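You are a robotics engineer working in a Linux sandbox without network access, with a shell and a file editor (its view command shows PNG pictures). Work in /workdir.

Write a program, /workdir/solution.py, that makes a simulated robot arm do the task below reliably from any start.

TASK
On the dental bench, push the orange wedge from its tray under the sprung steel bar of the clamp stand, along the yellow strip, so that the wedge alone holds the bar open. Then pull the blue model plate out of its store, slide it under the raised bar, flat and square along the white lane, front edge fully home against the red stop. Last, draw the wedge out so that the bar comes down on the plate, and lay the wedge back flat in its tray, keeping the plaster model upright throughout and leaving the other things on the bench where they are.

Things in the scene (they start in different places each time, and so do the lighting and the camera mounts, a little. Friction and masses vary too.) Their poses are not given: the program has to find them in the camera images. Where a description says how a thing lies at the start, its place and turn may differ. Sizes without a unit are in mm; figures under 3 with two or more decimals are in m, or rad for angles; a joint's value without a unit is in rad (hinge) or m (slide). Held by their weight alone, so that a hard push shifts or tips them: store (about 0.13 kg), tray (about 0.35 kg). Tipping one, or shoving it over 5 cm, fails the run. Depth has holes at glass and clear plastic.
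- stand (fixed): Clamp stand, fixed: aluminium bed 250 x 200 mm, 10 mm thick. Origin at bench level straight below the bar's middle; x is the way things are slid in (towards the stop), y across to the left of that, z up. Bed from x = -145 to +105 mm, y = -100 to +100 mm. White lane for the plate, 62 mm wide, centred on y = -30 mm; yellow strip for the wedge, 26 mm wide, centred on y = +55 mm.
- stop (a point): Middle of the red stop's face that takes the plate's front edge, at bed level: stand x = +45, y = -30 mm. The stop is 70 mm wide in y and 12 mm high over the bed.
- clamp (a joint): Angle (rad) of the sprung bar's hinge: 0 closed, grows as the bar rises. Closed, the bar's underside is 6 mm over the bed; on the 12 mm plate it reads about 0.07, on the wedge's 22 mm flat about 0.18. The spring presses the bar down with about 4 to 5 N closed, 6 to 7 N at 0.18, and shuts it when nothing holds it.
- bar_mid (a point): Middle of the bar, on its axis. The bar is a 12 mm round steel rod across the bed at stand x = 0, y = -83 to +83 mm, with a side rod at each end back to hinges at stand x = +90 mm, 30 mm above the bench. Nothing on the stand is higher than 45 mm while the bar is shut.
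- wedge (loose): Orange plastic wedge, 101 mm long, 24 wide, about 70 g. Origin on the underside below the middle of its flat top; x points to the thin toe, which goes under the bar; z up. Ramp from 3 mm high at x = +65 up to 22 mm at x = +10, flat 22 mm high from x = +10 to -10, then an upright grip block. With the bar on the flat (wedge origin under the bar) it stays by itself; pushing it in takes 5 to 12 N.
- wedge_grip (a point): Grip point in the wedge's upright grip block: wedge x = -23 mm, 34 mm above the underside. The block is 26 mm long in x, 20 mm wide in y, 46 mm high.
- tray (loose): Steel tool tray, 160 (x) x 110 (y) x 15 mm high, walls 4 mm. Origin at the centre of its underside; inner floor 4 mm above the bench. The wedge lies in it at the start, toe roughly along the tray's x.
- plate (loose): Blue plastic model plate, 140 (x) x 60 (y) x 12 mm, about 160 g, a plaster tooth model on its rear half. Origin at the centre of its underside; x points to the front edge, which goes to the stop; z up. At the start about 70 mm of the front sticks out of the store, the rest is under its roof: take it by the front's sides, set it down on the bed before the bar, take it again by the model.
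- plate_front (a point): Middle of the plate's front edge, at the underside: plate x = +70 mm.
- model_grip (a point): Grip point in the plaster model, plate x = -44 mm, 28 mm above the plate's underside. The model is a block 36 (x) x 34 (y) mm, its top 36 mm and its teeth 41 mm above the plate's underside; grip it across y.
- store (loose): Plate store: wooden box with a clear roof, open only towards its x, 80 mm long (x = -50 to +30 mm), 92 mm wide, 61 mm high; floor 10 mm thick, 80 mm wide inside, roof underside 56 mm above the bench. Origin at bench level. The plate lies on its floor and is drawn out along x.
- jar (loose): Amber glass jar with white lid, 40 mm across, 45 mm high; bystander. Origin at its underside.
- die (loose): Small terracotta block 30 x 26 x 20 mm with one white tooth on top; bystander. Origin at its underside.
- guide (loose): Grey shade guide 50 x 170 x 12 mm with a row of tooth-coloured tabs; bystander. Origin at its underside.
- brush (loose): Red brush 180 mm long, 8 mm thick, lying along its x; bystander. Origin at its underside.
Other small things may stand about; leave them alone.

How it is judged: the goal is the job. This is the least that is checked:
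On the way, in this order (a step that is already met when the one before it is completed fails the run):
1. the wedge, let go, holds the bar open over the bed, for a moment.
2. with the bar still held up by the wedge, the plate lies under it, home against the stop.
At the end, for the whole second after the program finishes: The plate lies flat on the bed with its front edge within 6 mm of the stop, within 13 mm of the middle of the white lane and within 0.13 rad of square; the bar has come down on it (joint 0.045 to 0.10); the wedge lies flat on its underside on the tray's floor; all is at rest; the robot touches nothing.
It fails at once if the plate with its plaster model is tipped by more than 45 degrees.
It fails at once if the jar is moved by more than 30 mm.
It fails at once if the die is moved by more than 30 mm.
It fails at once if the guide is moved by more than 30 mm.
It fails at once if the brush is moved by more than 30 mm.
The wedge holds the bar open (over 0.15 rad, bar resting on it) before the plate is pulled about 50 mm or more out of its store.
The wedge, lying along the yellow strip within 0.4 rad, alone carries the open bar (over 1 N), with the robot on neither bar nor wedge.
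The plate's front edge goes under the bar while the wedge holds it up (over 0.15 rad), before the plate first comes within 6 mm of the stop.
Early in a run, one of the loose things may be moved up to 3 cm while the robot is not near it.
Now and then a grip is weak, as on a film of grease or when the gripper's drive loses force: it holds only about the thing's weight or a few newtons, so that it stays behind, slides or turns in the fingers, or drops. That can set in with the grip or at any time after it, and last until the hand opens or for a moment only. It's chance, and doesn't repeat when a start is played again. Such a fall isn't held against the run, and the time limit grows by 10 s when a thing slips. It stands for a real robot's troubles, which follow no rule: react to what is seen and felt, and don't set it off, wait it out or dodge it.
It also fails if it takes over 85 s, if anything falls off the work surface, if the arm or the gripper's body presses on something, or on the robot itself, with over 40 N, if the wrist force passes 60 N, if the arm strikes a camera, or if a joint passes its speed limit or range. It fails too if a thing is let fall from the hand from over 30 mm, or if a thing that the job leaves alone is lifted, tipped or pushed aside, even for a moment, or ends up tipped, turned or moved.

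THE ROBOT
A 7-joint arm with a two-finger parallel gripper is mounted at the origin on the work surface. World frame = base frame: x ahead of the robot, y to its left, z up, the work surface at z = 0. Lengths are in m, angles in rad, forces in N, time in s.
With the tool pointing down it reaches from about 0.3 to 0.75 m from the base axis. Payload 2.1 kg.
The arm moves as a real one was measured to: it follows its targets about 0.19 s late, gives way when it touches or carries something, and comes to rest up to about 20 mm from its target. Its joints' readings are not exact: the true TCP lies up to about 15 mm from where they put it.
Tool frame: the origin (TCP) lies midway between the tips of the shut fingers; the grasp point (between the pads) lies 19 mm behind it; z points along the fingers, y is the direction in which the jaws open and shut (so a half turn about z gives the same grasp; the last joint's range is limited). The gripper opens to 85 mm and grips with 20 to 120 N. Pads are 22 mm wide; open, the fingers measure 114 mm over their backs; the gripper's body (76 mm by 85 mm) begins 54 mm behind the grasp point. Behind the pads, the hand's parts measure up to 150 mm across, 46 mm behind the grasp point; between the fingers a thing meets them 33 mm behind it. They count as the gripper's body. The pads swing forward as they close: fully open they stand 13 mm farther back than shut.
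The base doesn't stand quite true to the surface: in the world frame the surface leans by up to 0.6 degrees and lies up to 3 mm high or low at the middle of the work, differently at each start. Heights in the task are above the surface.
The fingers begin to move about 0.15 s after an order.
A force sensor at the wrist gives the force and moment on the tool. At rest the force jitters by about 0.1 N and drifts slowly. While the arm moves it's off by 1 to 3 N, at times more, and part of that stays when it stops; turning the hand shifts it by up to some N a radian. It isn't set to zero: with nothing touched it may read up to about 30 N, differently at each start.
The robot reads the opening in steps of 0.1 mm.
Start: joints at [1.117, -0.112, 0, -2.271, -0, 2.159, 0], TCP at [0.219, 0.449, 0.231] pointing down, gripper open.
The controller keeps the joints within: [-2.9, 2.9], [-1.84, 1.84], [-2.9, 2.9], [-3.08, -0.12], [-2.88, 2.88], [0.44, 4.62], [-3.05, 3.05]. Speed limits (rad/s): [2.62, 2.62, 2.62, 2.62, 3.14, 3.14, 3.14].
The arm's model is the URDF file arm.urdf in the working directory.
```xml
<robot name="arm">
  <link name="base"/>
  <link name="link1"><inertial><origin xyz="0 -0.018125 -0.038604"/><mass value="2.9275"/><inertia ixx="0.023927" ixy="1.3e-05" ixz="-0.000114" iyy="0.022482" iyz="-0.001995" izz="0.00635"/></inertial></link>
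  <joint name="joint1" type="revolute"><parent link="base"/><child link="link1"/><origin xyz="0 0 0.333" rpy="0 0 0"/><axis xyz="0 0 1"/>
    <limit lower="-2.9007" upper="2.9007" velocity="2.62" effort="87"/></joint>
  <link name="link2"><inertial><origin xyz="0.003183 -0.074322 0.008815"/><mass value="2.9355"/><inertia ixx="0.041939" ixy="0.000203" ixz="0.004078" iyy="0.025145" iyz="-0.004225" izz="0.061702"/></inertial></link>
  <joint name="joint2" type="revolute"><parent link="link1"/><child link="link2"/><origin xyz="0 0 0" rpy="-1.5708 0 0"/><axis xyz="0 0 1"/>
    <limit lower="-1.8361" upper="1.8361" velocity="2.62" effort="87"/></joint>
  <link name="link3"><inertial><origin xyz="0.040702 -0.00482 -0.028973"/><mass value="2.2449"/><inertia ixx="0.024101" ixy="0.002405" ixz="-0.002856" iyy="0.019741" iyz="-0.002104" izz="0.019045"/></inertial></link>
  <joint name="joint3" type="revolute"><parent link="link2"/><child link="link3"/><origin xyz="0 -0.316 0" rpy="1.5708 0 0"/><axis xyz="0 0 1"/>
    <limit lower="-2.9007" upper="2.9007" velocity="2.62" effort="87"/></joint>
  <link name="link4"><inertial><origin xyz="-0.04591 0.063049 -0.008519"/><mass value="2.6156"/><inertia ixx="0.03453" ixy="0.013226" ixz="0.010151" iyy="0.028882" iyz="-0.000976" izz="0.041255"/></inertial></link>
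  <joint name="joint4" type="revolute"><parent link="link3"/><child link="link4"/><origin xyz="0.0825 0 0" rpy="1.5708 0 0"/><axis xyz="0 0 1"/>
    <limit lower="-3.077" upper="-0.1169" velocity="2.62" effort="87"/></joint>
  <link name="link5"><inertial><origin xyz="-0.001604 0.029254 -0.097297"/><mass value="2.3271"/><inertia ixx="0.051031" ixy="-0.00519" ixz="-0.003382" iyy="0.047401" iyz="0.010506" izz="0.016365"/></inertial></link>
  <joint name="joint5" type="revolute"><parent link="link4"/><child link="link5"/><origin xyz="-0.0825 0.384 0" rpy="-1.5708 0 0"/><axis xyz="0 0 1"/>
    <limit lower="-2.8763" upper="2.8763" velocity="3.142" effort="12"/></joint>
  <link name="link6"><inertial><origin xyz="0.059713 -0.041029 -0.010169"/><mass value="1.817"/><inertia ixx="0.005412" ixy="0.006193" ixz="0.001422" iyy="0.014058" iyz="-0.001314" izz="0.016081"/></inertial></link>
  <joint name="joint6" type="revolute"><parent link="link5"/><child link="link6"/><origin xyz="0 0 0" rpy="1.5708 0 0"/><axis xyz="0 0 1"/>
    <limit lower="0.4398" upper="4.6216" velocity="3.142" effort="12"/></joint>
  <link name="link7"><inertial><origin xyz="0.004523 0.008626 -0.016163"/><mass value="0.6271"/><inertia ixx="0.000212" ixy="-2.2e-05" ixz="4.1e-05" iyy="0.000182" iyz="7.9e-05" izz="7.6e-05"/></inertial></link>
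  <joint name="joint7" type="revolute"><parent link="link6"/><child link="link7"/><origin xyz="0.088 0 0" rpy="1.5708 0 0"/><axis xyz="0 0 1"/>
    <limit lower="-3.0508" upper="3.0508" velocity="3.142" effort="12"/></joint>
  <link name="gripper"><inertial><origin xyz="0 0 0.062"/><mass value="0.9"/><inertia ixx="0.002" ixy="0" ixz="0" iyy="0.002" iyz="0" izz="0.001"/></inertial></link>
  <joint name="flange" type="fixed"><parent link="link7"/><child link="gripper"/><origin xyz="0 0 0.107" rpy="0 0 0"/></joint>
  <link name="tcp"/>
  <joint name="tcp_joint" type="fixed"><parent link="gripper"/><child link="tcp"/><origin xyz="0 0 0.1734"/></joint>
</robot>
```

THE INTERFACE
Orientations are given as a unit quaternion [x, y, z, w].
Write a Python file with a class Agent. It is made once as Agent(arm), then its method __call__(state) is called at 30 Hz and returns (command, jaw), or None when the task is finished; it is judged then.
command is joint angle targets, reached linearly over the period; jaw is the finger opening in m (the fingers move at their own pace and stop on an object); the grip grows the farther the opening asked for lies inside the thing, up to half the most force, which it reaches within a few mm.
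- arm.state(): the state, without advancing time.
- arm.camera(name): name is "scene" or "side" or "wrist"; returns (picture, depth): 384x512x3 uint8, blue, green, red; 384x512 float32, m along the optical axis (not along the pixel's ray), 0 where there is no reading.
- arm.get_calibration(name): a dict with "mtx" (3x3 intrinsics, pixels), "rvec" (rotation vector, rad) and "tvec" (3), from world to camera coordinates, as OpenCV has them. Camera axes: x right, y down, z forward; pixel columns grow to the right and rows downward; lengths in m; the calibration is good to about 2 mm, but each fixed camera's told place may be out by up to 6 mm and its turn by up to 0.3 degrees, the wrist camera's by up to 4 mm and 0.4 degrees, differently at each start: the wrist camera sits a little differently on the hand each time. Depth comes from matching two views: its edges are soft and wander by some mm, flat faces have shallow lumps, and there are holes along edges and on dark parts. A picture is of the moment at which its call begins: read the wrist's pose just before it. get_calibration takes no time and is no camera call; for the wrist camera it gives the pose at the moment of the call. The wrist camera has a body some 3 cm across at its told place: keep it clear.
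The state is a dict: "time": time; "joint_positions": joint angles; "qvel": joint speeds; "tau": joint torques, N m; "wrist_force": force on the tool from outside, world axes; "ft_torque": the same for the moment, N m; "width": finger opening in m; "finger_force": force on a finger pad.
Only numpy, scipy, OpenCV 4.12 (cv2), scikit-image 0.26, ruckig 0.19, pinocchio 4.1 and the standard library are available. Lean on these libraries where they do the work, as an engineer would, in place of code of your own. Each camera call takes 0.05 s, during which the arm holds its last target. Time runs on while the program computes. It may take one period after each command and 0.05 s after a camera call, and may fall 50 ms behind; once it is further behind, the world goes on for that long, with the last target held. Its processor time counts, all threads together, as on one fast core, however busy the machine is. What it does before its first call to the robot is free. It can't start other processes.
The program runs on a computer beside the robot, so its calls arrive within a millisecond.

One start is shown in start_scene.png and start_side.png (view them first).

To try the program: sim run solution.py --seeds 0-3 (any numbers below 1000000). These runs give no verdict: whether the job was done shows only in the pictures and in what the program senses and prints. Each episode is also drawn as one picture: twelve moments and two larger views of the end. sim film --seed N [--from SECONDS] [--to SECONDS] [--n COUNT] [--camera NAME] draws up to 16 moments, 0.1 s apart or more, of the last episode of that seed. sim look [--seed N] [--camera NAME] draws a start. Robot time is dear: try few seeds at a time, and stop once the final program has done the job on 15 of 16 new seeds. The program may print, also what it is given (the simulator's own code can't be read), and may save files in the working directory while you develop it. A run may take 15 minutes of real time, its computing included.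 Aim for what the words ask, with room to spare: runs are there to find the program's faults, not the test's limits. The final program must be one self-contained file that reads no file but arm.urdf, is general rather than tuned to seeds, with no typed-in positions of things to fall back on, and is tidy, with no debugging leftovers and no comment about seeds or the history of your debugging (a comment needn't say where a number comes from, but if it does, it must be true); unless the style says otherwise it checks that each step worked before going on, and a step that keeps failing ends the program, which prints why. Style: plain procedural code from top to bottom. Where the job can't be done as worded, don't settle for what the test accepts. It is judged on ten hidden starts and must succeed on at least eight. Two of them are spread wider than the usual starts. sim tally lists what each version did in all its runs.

View /workdir/start_scene.png

View /workdir/start_side.png

```bash
cd /workdir; ls -la; sim --help; sim run --help; sim look --help; sim film --help; nproc; python3 -V; python3 -c "import cv2, pinocchio, ruckig, matplotlib"
```

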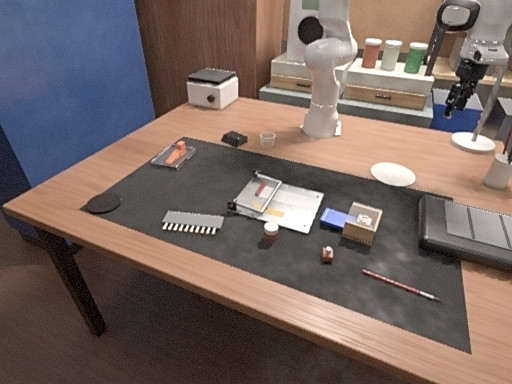

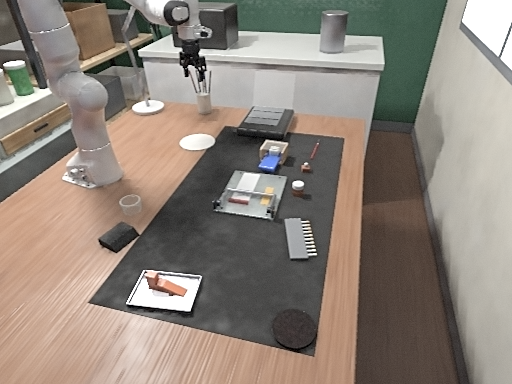

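```text
total 600
drwxr-xr-x  3 agent agent   4096 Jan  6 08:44 .
drwxr-xr-x 23 root  root    4096 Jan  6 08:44 ..
-rw-r--r--  1 agent agent   3548 Jan  1  1970 arm.urdf
drwxr-xr-x  2 agent agent   4096 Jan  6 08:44 pics
-rw-r--r--  1 agent agent 308406 Jan  1  1970 start_scene.png
-rw-r--r--  1 agent agent 286096 Jan  1  1970 start_side.png
usage: sim [-h] {run,look,film,tally} ...

positional arguments:
  {run,look,film,tally}

options:
  -h, --help            show this help message and exit
usage: sim run [-h] [--seeds SEEDS] [--film] program

positional arguments:
  program

options:
  -h, --help     show this help message and exit
  --seeds SEEDS
  --film
usage: sim look [-h] [--seed SEED] [--camera CAMERA]

options:
  -h, --help       show this help message and exit
  --seed SEED
  --camera CAMERA
usage: sim film [-h] [--seed SEED] [--from START] [--to STOP] [--n N]
                [--camera CAMERA]

options:
  -h, --help       show this help message and exit
  --seed SEED
  --from START
  --to STOP
  --n N
  --camera CAMERA
4
Python 3.13.15
Traceback (most recent call last):
  File "<string>", line 1, in <module>
    import cv2, pinocchio, ruckig, matplotlib
ModuleNotFoundError: No module named 'matplotlib'
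```

```bash
cd /workdir; for s in 0 1 2 3 4 5; do sim look --seed $s; done; sim look --seed 0 --camera wrist; sim look --seed 0 --camera side; ls pics; sim tally
```

```text
picture: /workdir/pics/look_1.png
picture: /workdir/pics/look_2.png
picture: /workdir/pics/look_3.png
picture: /workdir/pics/look_4.png
picture: /workdir/pics/look_5.png
picture: /workdir/pics/look_6.png
picture: /workdir/pics/look_7.png
picture: /workdir/pics/look_8.png
look_1.png
look_2.png
look_3.png
look_4.png
look_5.png
look_6.png
look_7.png
look_8.png
no runs yet
```

```bash
cd /workdir; python3 -c "
import cv2,numpy as np
I=[cv2.imread(f'pics/look_{i}.png') for i in range(1,9)]
print([i.shape for i in I])
I=[cv2.resize(i,(640,480)) for i in I]
I.append(I[0]*0)
cv2.imwrite('m.png',np.vstack([np.hstack(I[k:k+3]) for k in (0,3,6)]))"
```

View /workdir/m.png

```text
[(384, 512, 3), (384, 512, 3), (384, 512, 3), (384, 512, 3), (384, 512, 3), (384, 512, 3), (384, 512, 3), (384, 512, 3)]
```

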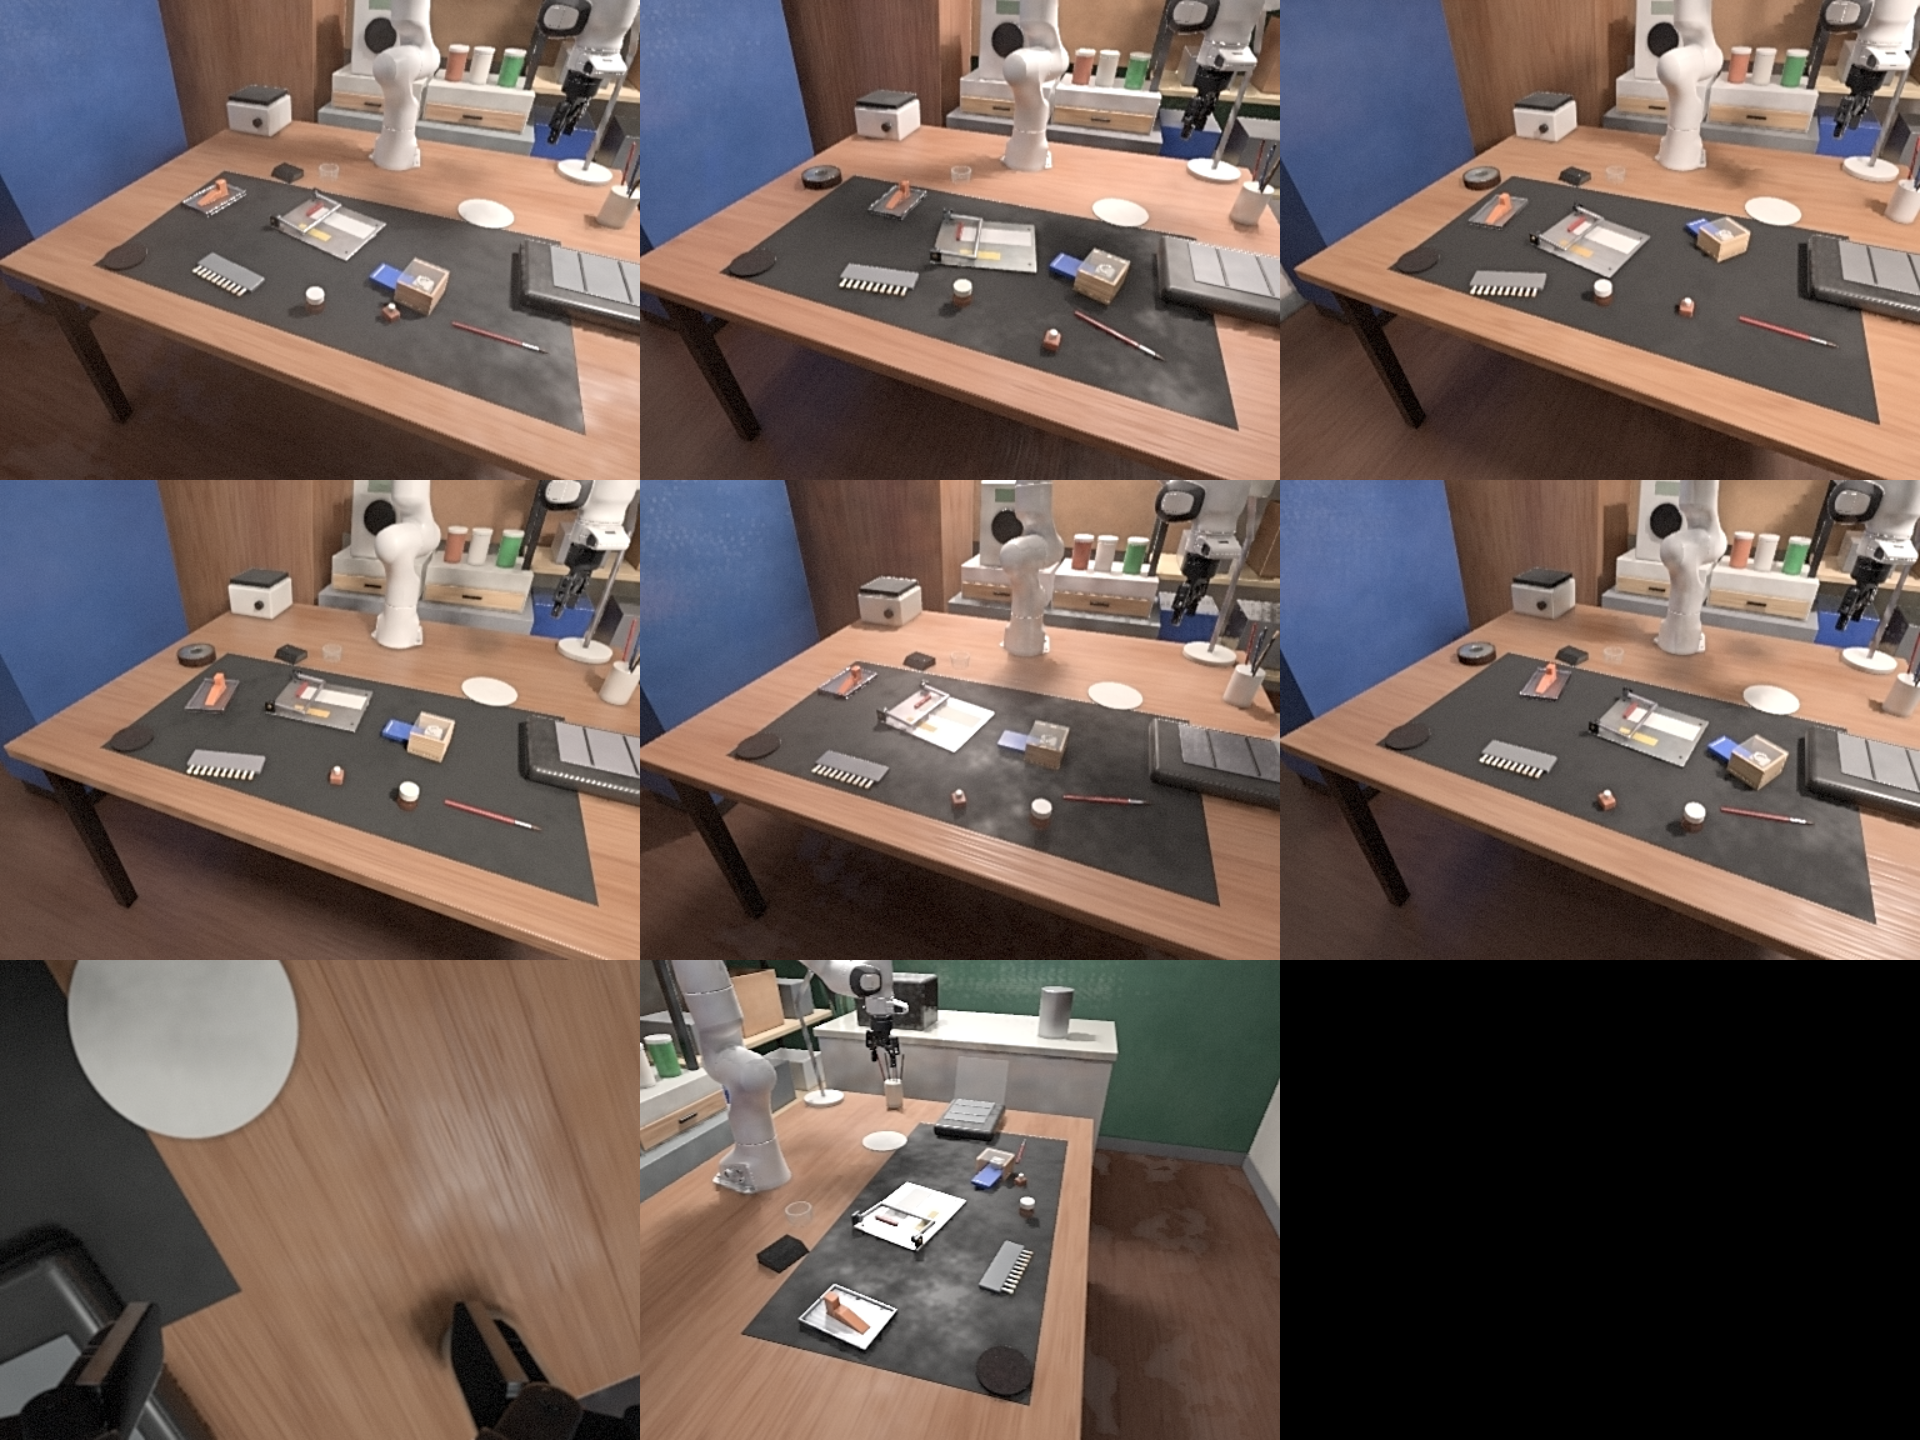

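```bash
cd /workdir; mkdir -p dev data; cat > dev/p0.py <<'E'
import numpy as np, pickle, time, os
class Agent:
    def __init__(s,arm): s.arm=arm
    def __call__(s,st):
        d={'st':st}
        for n in ('scene','side','wrist'):
            c=s.arm.get_calibration(n); d[n]=(c,)+tuple(s.arm.camera(n))
        print(st,[d[n][0] for n in ('scene','side','wrist')], os.getcwd())
        pickle.dump(d,open('data/p0_%d.pkl'%len([f for f in os.listdir('data') if f.startswith('p0')]),'wb'))
        return None
E
time sim run dev/p0.py --seeds 0; ls data pics
```

```text
seed 0: ran (1.45 s)
  peaks (forces smoothed over 0.04 s; joint_speed as a share of its limit): {'wrist_N': 0.04, 'joint_speed': 0.0}
  printed:
    {'time': 0.0, 'joint_positions': array([ 1.11699680e+00, -1.09437667e-01,  6.06466681e-06, -2.27022455e+00,
           -1.58069691e-07,  2.15930167e+00,  5.80949343e-06]), 'qvel': array([-9.67729300e-04, -6.97334474e-04, -7.82146483e-04, -2.92419195e-05,
            4.40215030e-04,  2.05027543e-03,  3.45024187e-04]), 'tau': array([-7.69872945e-02, -2.71946283e+01, -1.93004750e-01,  2.28567230e+01,
            6.59547667e-01,  2.39500929e+00, -2.39754336e-02]), 'wrist_force': array([ 2.98257555,  5.56919862, -9.31798961]), 'ft_torque': array([ 0.12852375, -0.17873572, -0.06850497]), 'finger_force': 0.0, 'width': 0.085386} [{'mtx': array([[311.85003617,   0.        , 253.52870622],
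           [  0.        , 311.85003617, 191.24562147],
           [  0.        ,   0.        ,   1.        ]]), 'rvec': array([ 1.33097173,  2.02361948, -1.01567361]), 'tvec': array([ 0.27496301, -0.27353889,  1.42443288])}, {'mtx': array([[354.93053731,   0.        , 254.97982182],
           [  0.        , 354.93053731, 195.6573703 ],
           [  0.        ,   0.        ,   1.        ]]), 'rvec': array([ 2.14203053,  0.28680972, -0.14034791]), 'tvec': array([-0.58126546, -0.07522712,  1.34486741])}, {'mtx': array([[401.95808429,   0.        , 255.83039389],
           [  0.        , 401.95808429, 188.77768989],
           [  0.        ,   0.        ,   1.        ]]), 'rvec': array([-0.68232606, -2.95290623, -0.48128485]), 'tvec': array([-0.00564323, -0.51468301,  0.22154655])}] /workdir
1 run
data:
p0_0.pkl

pics:
look_1.png
look_2.png
look_3.png
look_4.png
look_5.png
look_6.png
look_7.png
look_8.png

real	0m8.396s
user	0m0.071s
sys	0m0.011s
```

```bash
cd /workdir; cat > dev/a0.py <<'E'
import numpy as np, pickle, cv2, pinocchio as pin
np.set_printoptions(precision=4,suppress=True)
d=pickle.load(open('data/p0_0.pkl','rb'))
m=pin.buildModelFromUrdf('arm.urdf');D=m.createData()
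pin.framesForwardKinematics(m,D,d['st']['joint_positions']);T=D.oMf[m.getFrameId('tcp')].homogeneous
print(T)
out=[]
for n in ('scene','side','wrist'):
    c,im,dp=d[n]
    C=np.eye(4);C[:3,:3]=cv2.Rodrigues(c['rvec'])[0];C[:3,3]=c['tvec'];C=np.linalg.inv(C)
    print(n,C)
    if n=='wrist': print(np.linalg.inv(T)@C)
    v,u=np.mgrid[:384,:512];K=c['mtx']
    P=np.dstack([(u-K[0,2])/K[0,0]*dp,(v-K[1,2])/K[1,1]*dp,dp])@C[:3,:3].T+C[:3,3]
    h=cv2.applyColorMap(np.clip((P[...,2]+.02)/.08*255,0,255).astype('u1'),cv2.COLORMAP_TURBO);h[dp==0]=0
    out.append(np.vstack([im,h]))
    print(dp[dp>0].min())
cv2.imwrite('m.png',np.hstack(out))
E
python3 dev/a0.py
```

View /workdir/m.png

```text
[[ 0.4384  0.8988 -0.0007  0.2192]
 [ 0.8988 -0.4384 -0.0013  0.4495]
 [-0.0015 -0.     -1.      0.2305]
 [ 0.      0.      0.      1.    ]]
scene [[-0.3899  0.5397 -0.7461  1.3176]
 [ 0.9208  0.24   -0.3076  0.2506]
 [ 0.0131 -0.8069 -0.5905  0.6168]
 [ 0.      0.      0.      1.    ]]
0.5615969
side [[ 0.9661  0.1507 -0.2097  0.8549]
 [ 0.2581 -0.5331  0.8058 -0.9737]
 [ 0.0097 -0.8325 -0.5539  0.6879]
 [ 0.      0.      0.      1.    ]]
0.68681216
wrist [[-0.8986  0.4159  0.1397  0.178 ]
 [ 0.4388  0.8521  0.2852  0.3779]
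 [-0.0004  0.3176 -0.9482  0.3736]
 [ 0.      0.      0.      1.    ]]
[[ 0.0004  0.9477  0.319  -0.0826]
 [-1.      0.0003  0.0006 -0.0056]
 [ 0.0004 -0.319   0.9477 -0.1429]
 [ 0.      0.      0.      1.    ]]
0.084832095
```

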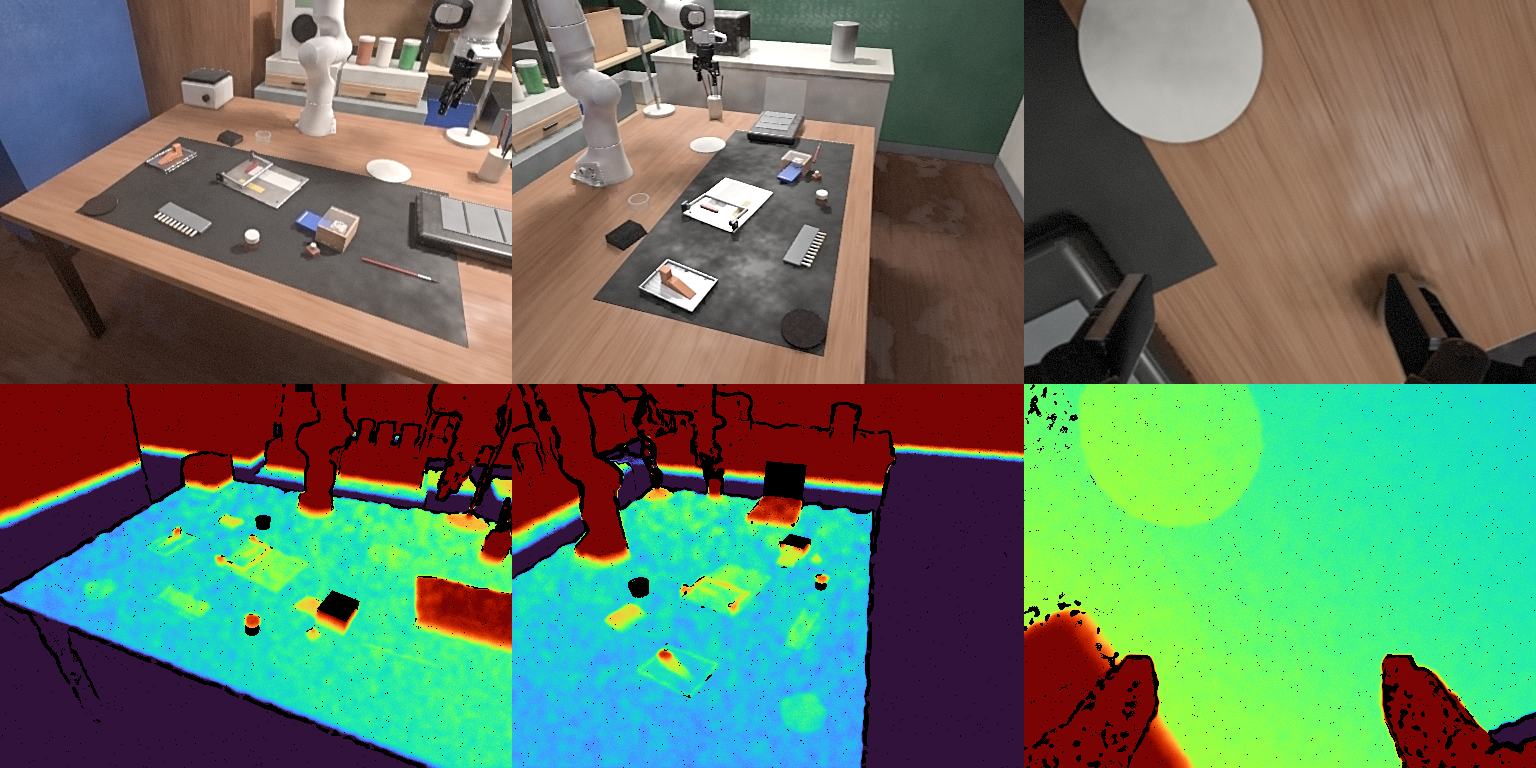

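```bash
cd /workdir; cat > dev/a1.py <<'E'
import numpy as np, pickle, cv2, sys
np.set_printoptions(precision=4,suppress=True)
d=pickle.load(open('data/p0_0.pkl','rb'))
out=[]
for n in ('scene','side'):
    c,im,dp=d[n]
    C=np.eye(4);C[:3,:3]=cv2.Rodrigues(c['rvec'])[0];C[:3,3]=c['tvec'];W=C.copy();C=np.linalg.inv(C)
    v,u=np.mgrid[:384,:512];K=c['mtx']
    P=np.dstack([(u-K[0,2])/K[0,0]*dp,(v-K[1,2])/K[1,1]*dp,dp])@C[:3,:3].T+C[:3,3]
    m=(dp>0)&(abs(P[...,2])<.03)&(P[...,0]>.2)&(P[...,0]<.8)&(abs(P[...,1])<.55)
    Q=P[m];k=np.ones(len(Q),bool)
    for t in (.01,.005,.004,.004):
        A=np.c_[Q[:,:2],np.ones(len(Q))];p=np.linalg.lstsq(A[k],Q[k,2],rcond=None)[0];r=Q[:,2]-A@p;k=abs(r)<t
    print(p,r[k].std())
    H=P[...,2]-P[...,:2]@p[:2]-p[2];H[dp==0]=-1
    X,Y=np.meshgrid(np.arange(.15,.85,.0015),np.arange(-.6,.6,.0015),indexing='ij')
    G=np.dstack([X,Y,X*p[0]+Y*p[1]+p[2]+.01])@W[:3,:3].T+W[:3,3];G=G@K.T;uv=(G[...,:2]/G[...,2:]).astype('f4')
    o=cv2.remap(im,uv,None,cv2.INTER_LINEAR);h=cv2.remap(H.astype('f4'),uv,None,cv2.INTER_NEAREST)
    hh=cv2.applyColorMap(np.clip((h+.005)/.04*255,0,255).astype('u1'),cv2.COLORMAP_TURBO);hh[h<-.5]=0
    out.append(np.vstack([o,hh]))
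cv2.imwrite('m.png',np.hstack(out))
E
python3 dev/a1.py
```

View /workdir/m.png

```text
[-0.0039  0.009   0.0091] 0.0018339665113737155
[-0.0034  0.0087  0.0065] 0.0019220144420223986
```

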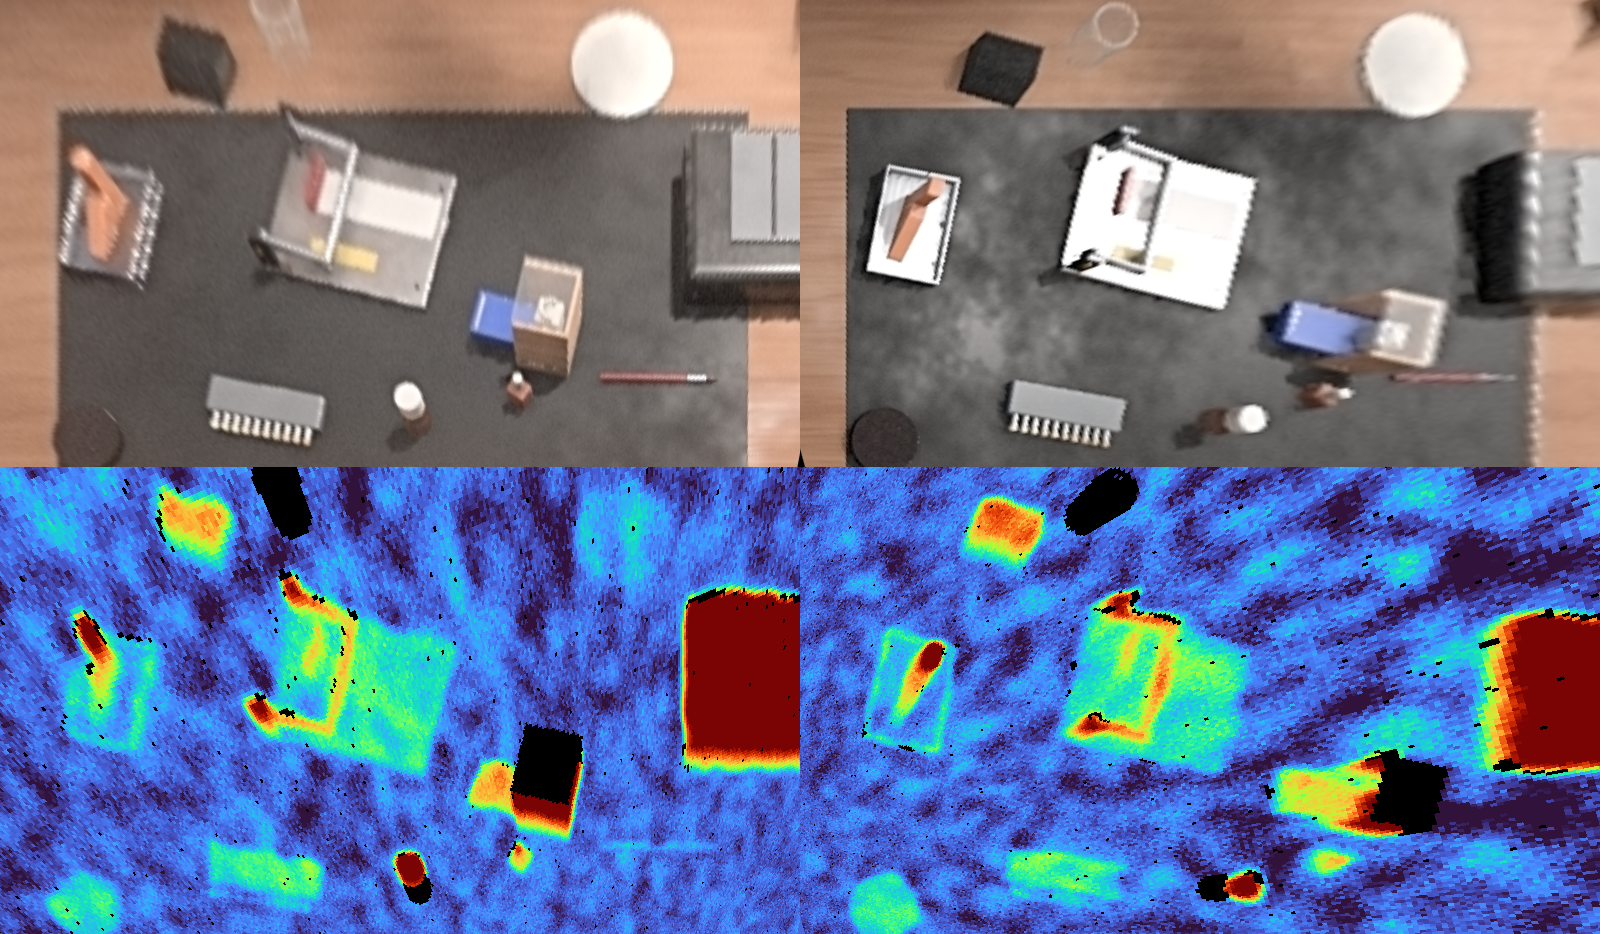

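```bash
cd /workdir; cat > dev/p1.py <<'E'
import numpy as np, pickle, time, os, pinocchio as pin, cv2
M=pin.buildModelFromUrdf('arm.urdf');D=M.createData();F=M.getFrameId('tcp')
def fk(q):
    pin.framesForwardKinematics(M,D,q);return D.oMf[F].homogeneous.copy()
def pose(x,y,z,a):
    T=np.eye(4);c,s=np.cos(a),np.sin(a);T[:3,:3]=[[c,s,0],[s,-c,0],[0,0,-1]];T[:3,3]=x,y,z;return T
def ik(T,q):
    q=q.copy();J6=[0,1,3,4,5,6]
    for _ in range(20):
        C=fk(q);e=np.r_[T[:3,3]-C[:3,3],pin.log3(T[:3,:3]@C[:3,:3].T)]
        if abs(e).max()<1e-6:break
        J=pin.computeFrameJacobian(M,D,q,F,pin.LOCAL_WORLD_ALIGNED)
        q[J6]+=np.linalg.solve(J[:,J6],e)
    return q
class Agent:
    def __init__(s,arm): s.arm=arm;s.g=s.run();s.log=[];s.pics=[];s.jaw=.085
    def __call__(s,st):
        s.st=st
        r=next(s.g,None)
        if r is None:
            pickle.dump((s.log,s.pics),open('data/p1_%d.pkl'%len([f for f in os.listdir('data') if f.startswith('p1')]),'wb'));return None
        s.log.append((st,r.copy(),s.jaw));return r,s.jaw
    def snap(s,n='wrist'):
        st=s.arm.state();c=s.arm.get_calibration(n);s.pics.append((n,st,c)+tuple(s.arm.camera(n)))
    def mv(s,p,T,w=.8):
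        p=np.array(p,float);n=int(T*30)
        for i in range(1,n+1):
            t=i/n;u=t**3*(10-15*t+6*t*t);s.q=ik(pose(*(s.p+(p-s.p)*u)),s.q);yield s.q
        s.p=p
        for i in range(int(w*30)):yield s.q
    def run(s):
        s.q=s.st['joint_positions'].copy();T=fk(s.q);s.p=np.r_[T[:3,3],np.arctan2(T[1,0],T[0,0])]
        for n in ('scene','side','wrist'):s.snap(n)
        yield from s.mv([.62,.22,.16,-1.75],2.5);s.snap()
        yield from s.mv([.62,.17,.09,-1.75],1);s.snap()
        yield from s.mv([.62,.14,.09,1.39-6.283*0],2.5);s.snap()
        yield from s.mv([.50,-.04,.2,-1.8],2.5);s.snap()
        yield from s.mv([.52,-.04,.10,-1.8],1);s.snap()
        for j in (.06,.04,.02,0.,.085):
            s.jaw=j;yield from s.mv(s.p,.1,.7);s.snap()
        yield from s.mv([.47,-.46,.16,-.2],2);s.snap()
        yield from s.mv([.47,-.46,.09,-.2],1);s.snap()
        for d in ([.002,0,0],[.002,0,0],[.004,0,0],[-.008,0,0],[0,.003,0],[0,.003,0],[0,-.006,0],[0,0,.003],[0,0,.003],[0,0,-.006]):
            yield from s.mv(s.p+np.r_[d,0],.1,.6)
        yield from s.mv(s.p+[.06,0,0,0],2)
        yield from s.mv(s.p+[0,.06,0,0],2)
E
sim run dev/p1.py --seeds 0; ls pics
cat > dev/a2.py <<'E'
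import numpy as np, pickle, cv2, sys
sys.path.insert(0,'dev');from p1 import *
np.set_printoptions(precision=4,suppress=True,linewidth=200)
log,pics=pickle.load(open('data/p1_0.pkl','rb'))
out=[]
for n,st,c,im,dp in pics[2:]:
    C=np.eye(4);C[:3,:3]=cv2.Rodrigues(c['rvec'])[0];C[:3,3]=c['tvec'];W=C.copy();C=np.linalg.inv(C)
    v,u=np.mgrid[:384,:512];K=c['mtx']
    P=np.dstack([(u-K[0,2])/K[0,0]*dp,(v-K[1,2])/K[1,1]*dp,dp])@C[:3,:3].T+C[:3,3]
    m=(dp>0)&(abs(P[...,2])<.05)
    Q=P[m];k=np.ones(len(Q),bool)
    for t in (.002,.002,.002,.002,.002,.002,.002,.002,.0015):
        A=np.c_[Q[:,:2]-C[:2,3],np.ones(len(Q))];p=np.linalg.lstsq(A[k],Q[k,2],rcond=None)[0];r=Q[:,2]-A@p;k=r<t
    print(p,r[k].std(),(np.linalg.inv(fk(st['joint_positions']))@C)[:3,3],st['width'])
    H=P[...,2]-(P[...,:2]-C[:2,3])@p[:2]-p[2]
    hh=cv2.applyColorMap(np.clip((H+.005)/.06*255,0,255).astype('u1'),cv2.COLORMAP_TURBO);hh[dp==0]=0
    out.append(np.vstack([im,hh]))
o=[out[i] for i in (1,2,3,4,5,9,11,12)]
cv2.imwrite('m.png',np.vstack([np.hstack(o[:4]),np.hstack(o[4:])]))
E
python3 dev/a2.py
```

View /workdir/m.png

```text
seed 0: ran (36.75 s)
  peaks (forces smoothed over 0.04 s; joint_speed as a share of its limit): {'wrist_N': 1.16, 'joint_speed': 0.69}
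seed 0 drawn, picture: /workdir/pics/film_2_0.png
1 run
film_2_0.png
look_1.png
look_2.png
look_3.png
look_4.png
look_5.png
look_6.png
look_7.png
look_8.png
[0.0321 0.0105 0.0099] 0.0008637282195223884 [-0.0826 -0.0056 -0.1429] 0.085386
[ 0.0189 -0.0108  0.012 ] 0.0006859947330646333 [-0.0826 -0.0056 -0.1429] 0.08504400000000001
[ 0.0173 -0.0109  0.0116] 0.0006307498538311887 [-0.0826 -0.0056 -0.1429] 0.08504400000000001
[ 0.0294 -0.0112  0.0124] 0.0006413095966098441 [-0.0826 -0.0056 -0.1429] 0.08504400000000001
[ 0.0105 -0.014   0.009 ] 0.0007302904498664902 [-0.0826 -0.0056 -0.1429] 0.08504400000000001
[ 0.01   -0.0123  0.0091] 0.0006599148089849644 [-0.0826 -0.0056 -0.1429] 0.08504400000000001
[ 0.01   -0.0125  0.0091] 0.0006580513088751243 [-0.0826 -0.0056 -0.1429] 0.059964
[ 0.01   -0.0123  0.0091] 0.0006569664809921462 [-0.0826 -0.0056 -0.1429] 0.040014
[ 0.0099 -0.0124  0.0091] 0.00065501169720914 [-0.0826 -0.0056 -0.1429] 0.019950000000000002
[ 0.0099 -0.0123  0.0091] 0.0006558017276309958 [-0.0826 -0.0056 -0.1429] 0.0
[ 0.01   -0.0123  0.0091] 0.0006591357237837587 [-0.0826 -0.0056 -0.1429] 0.08493
[-0.0031 -0.0284  0.0082] 0.0007074574189360083 [-0.0826 -0.0056 -0.1429] 0.08504400000000001
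[-0.0032 -0.028   0.0083] 0.0006753096393298314 [-0.0826 -0.0056 -0.1429] 0.08504400000000001
```

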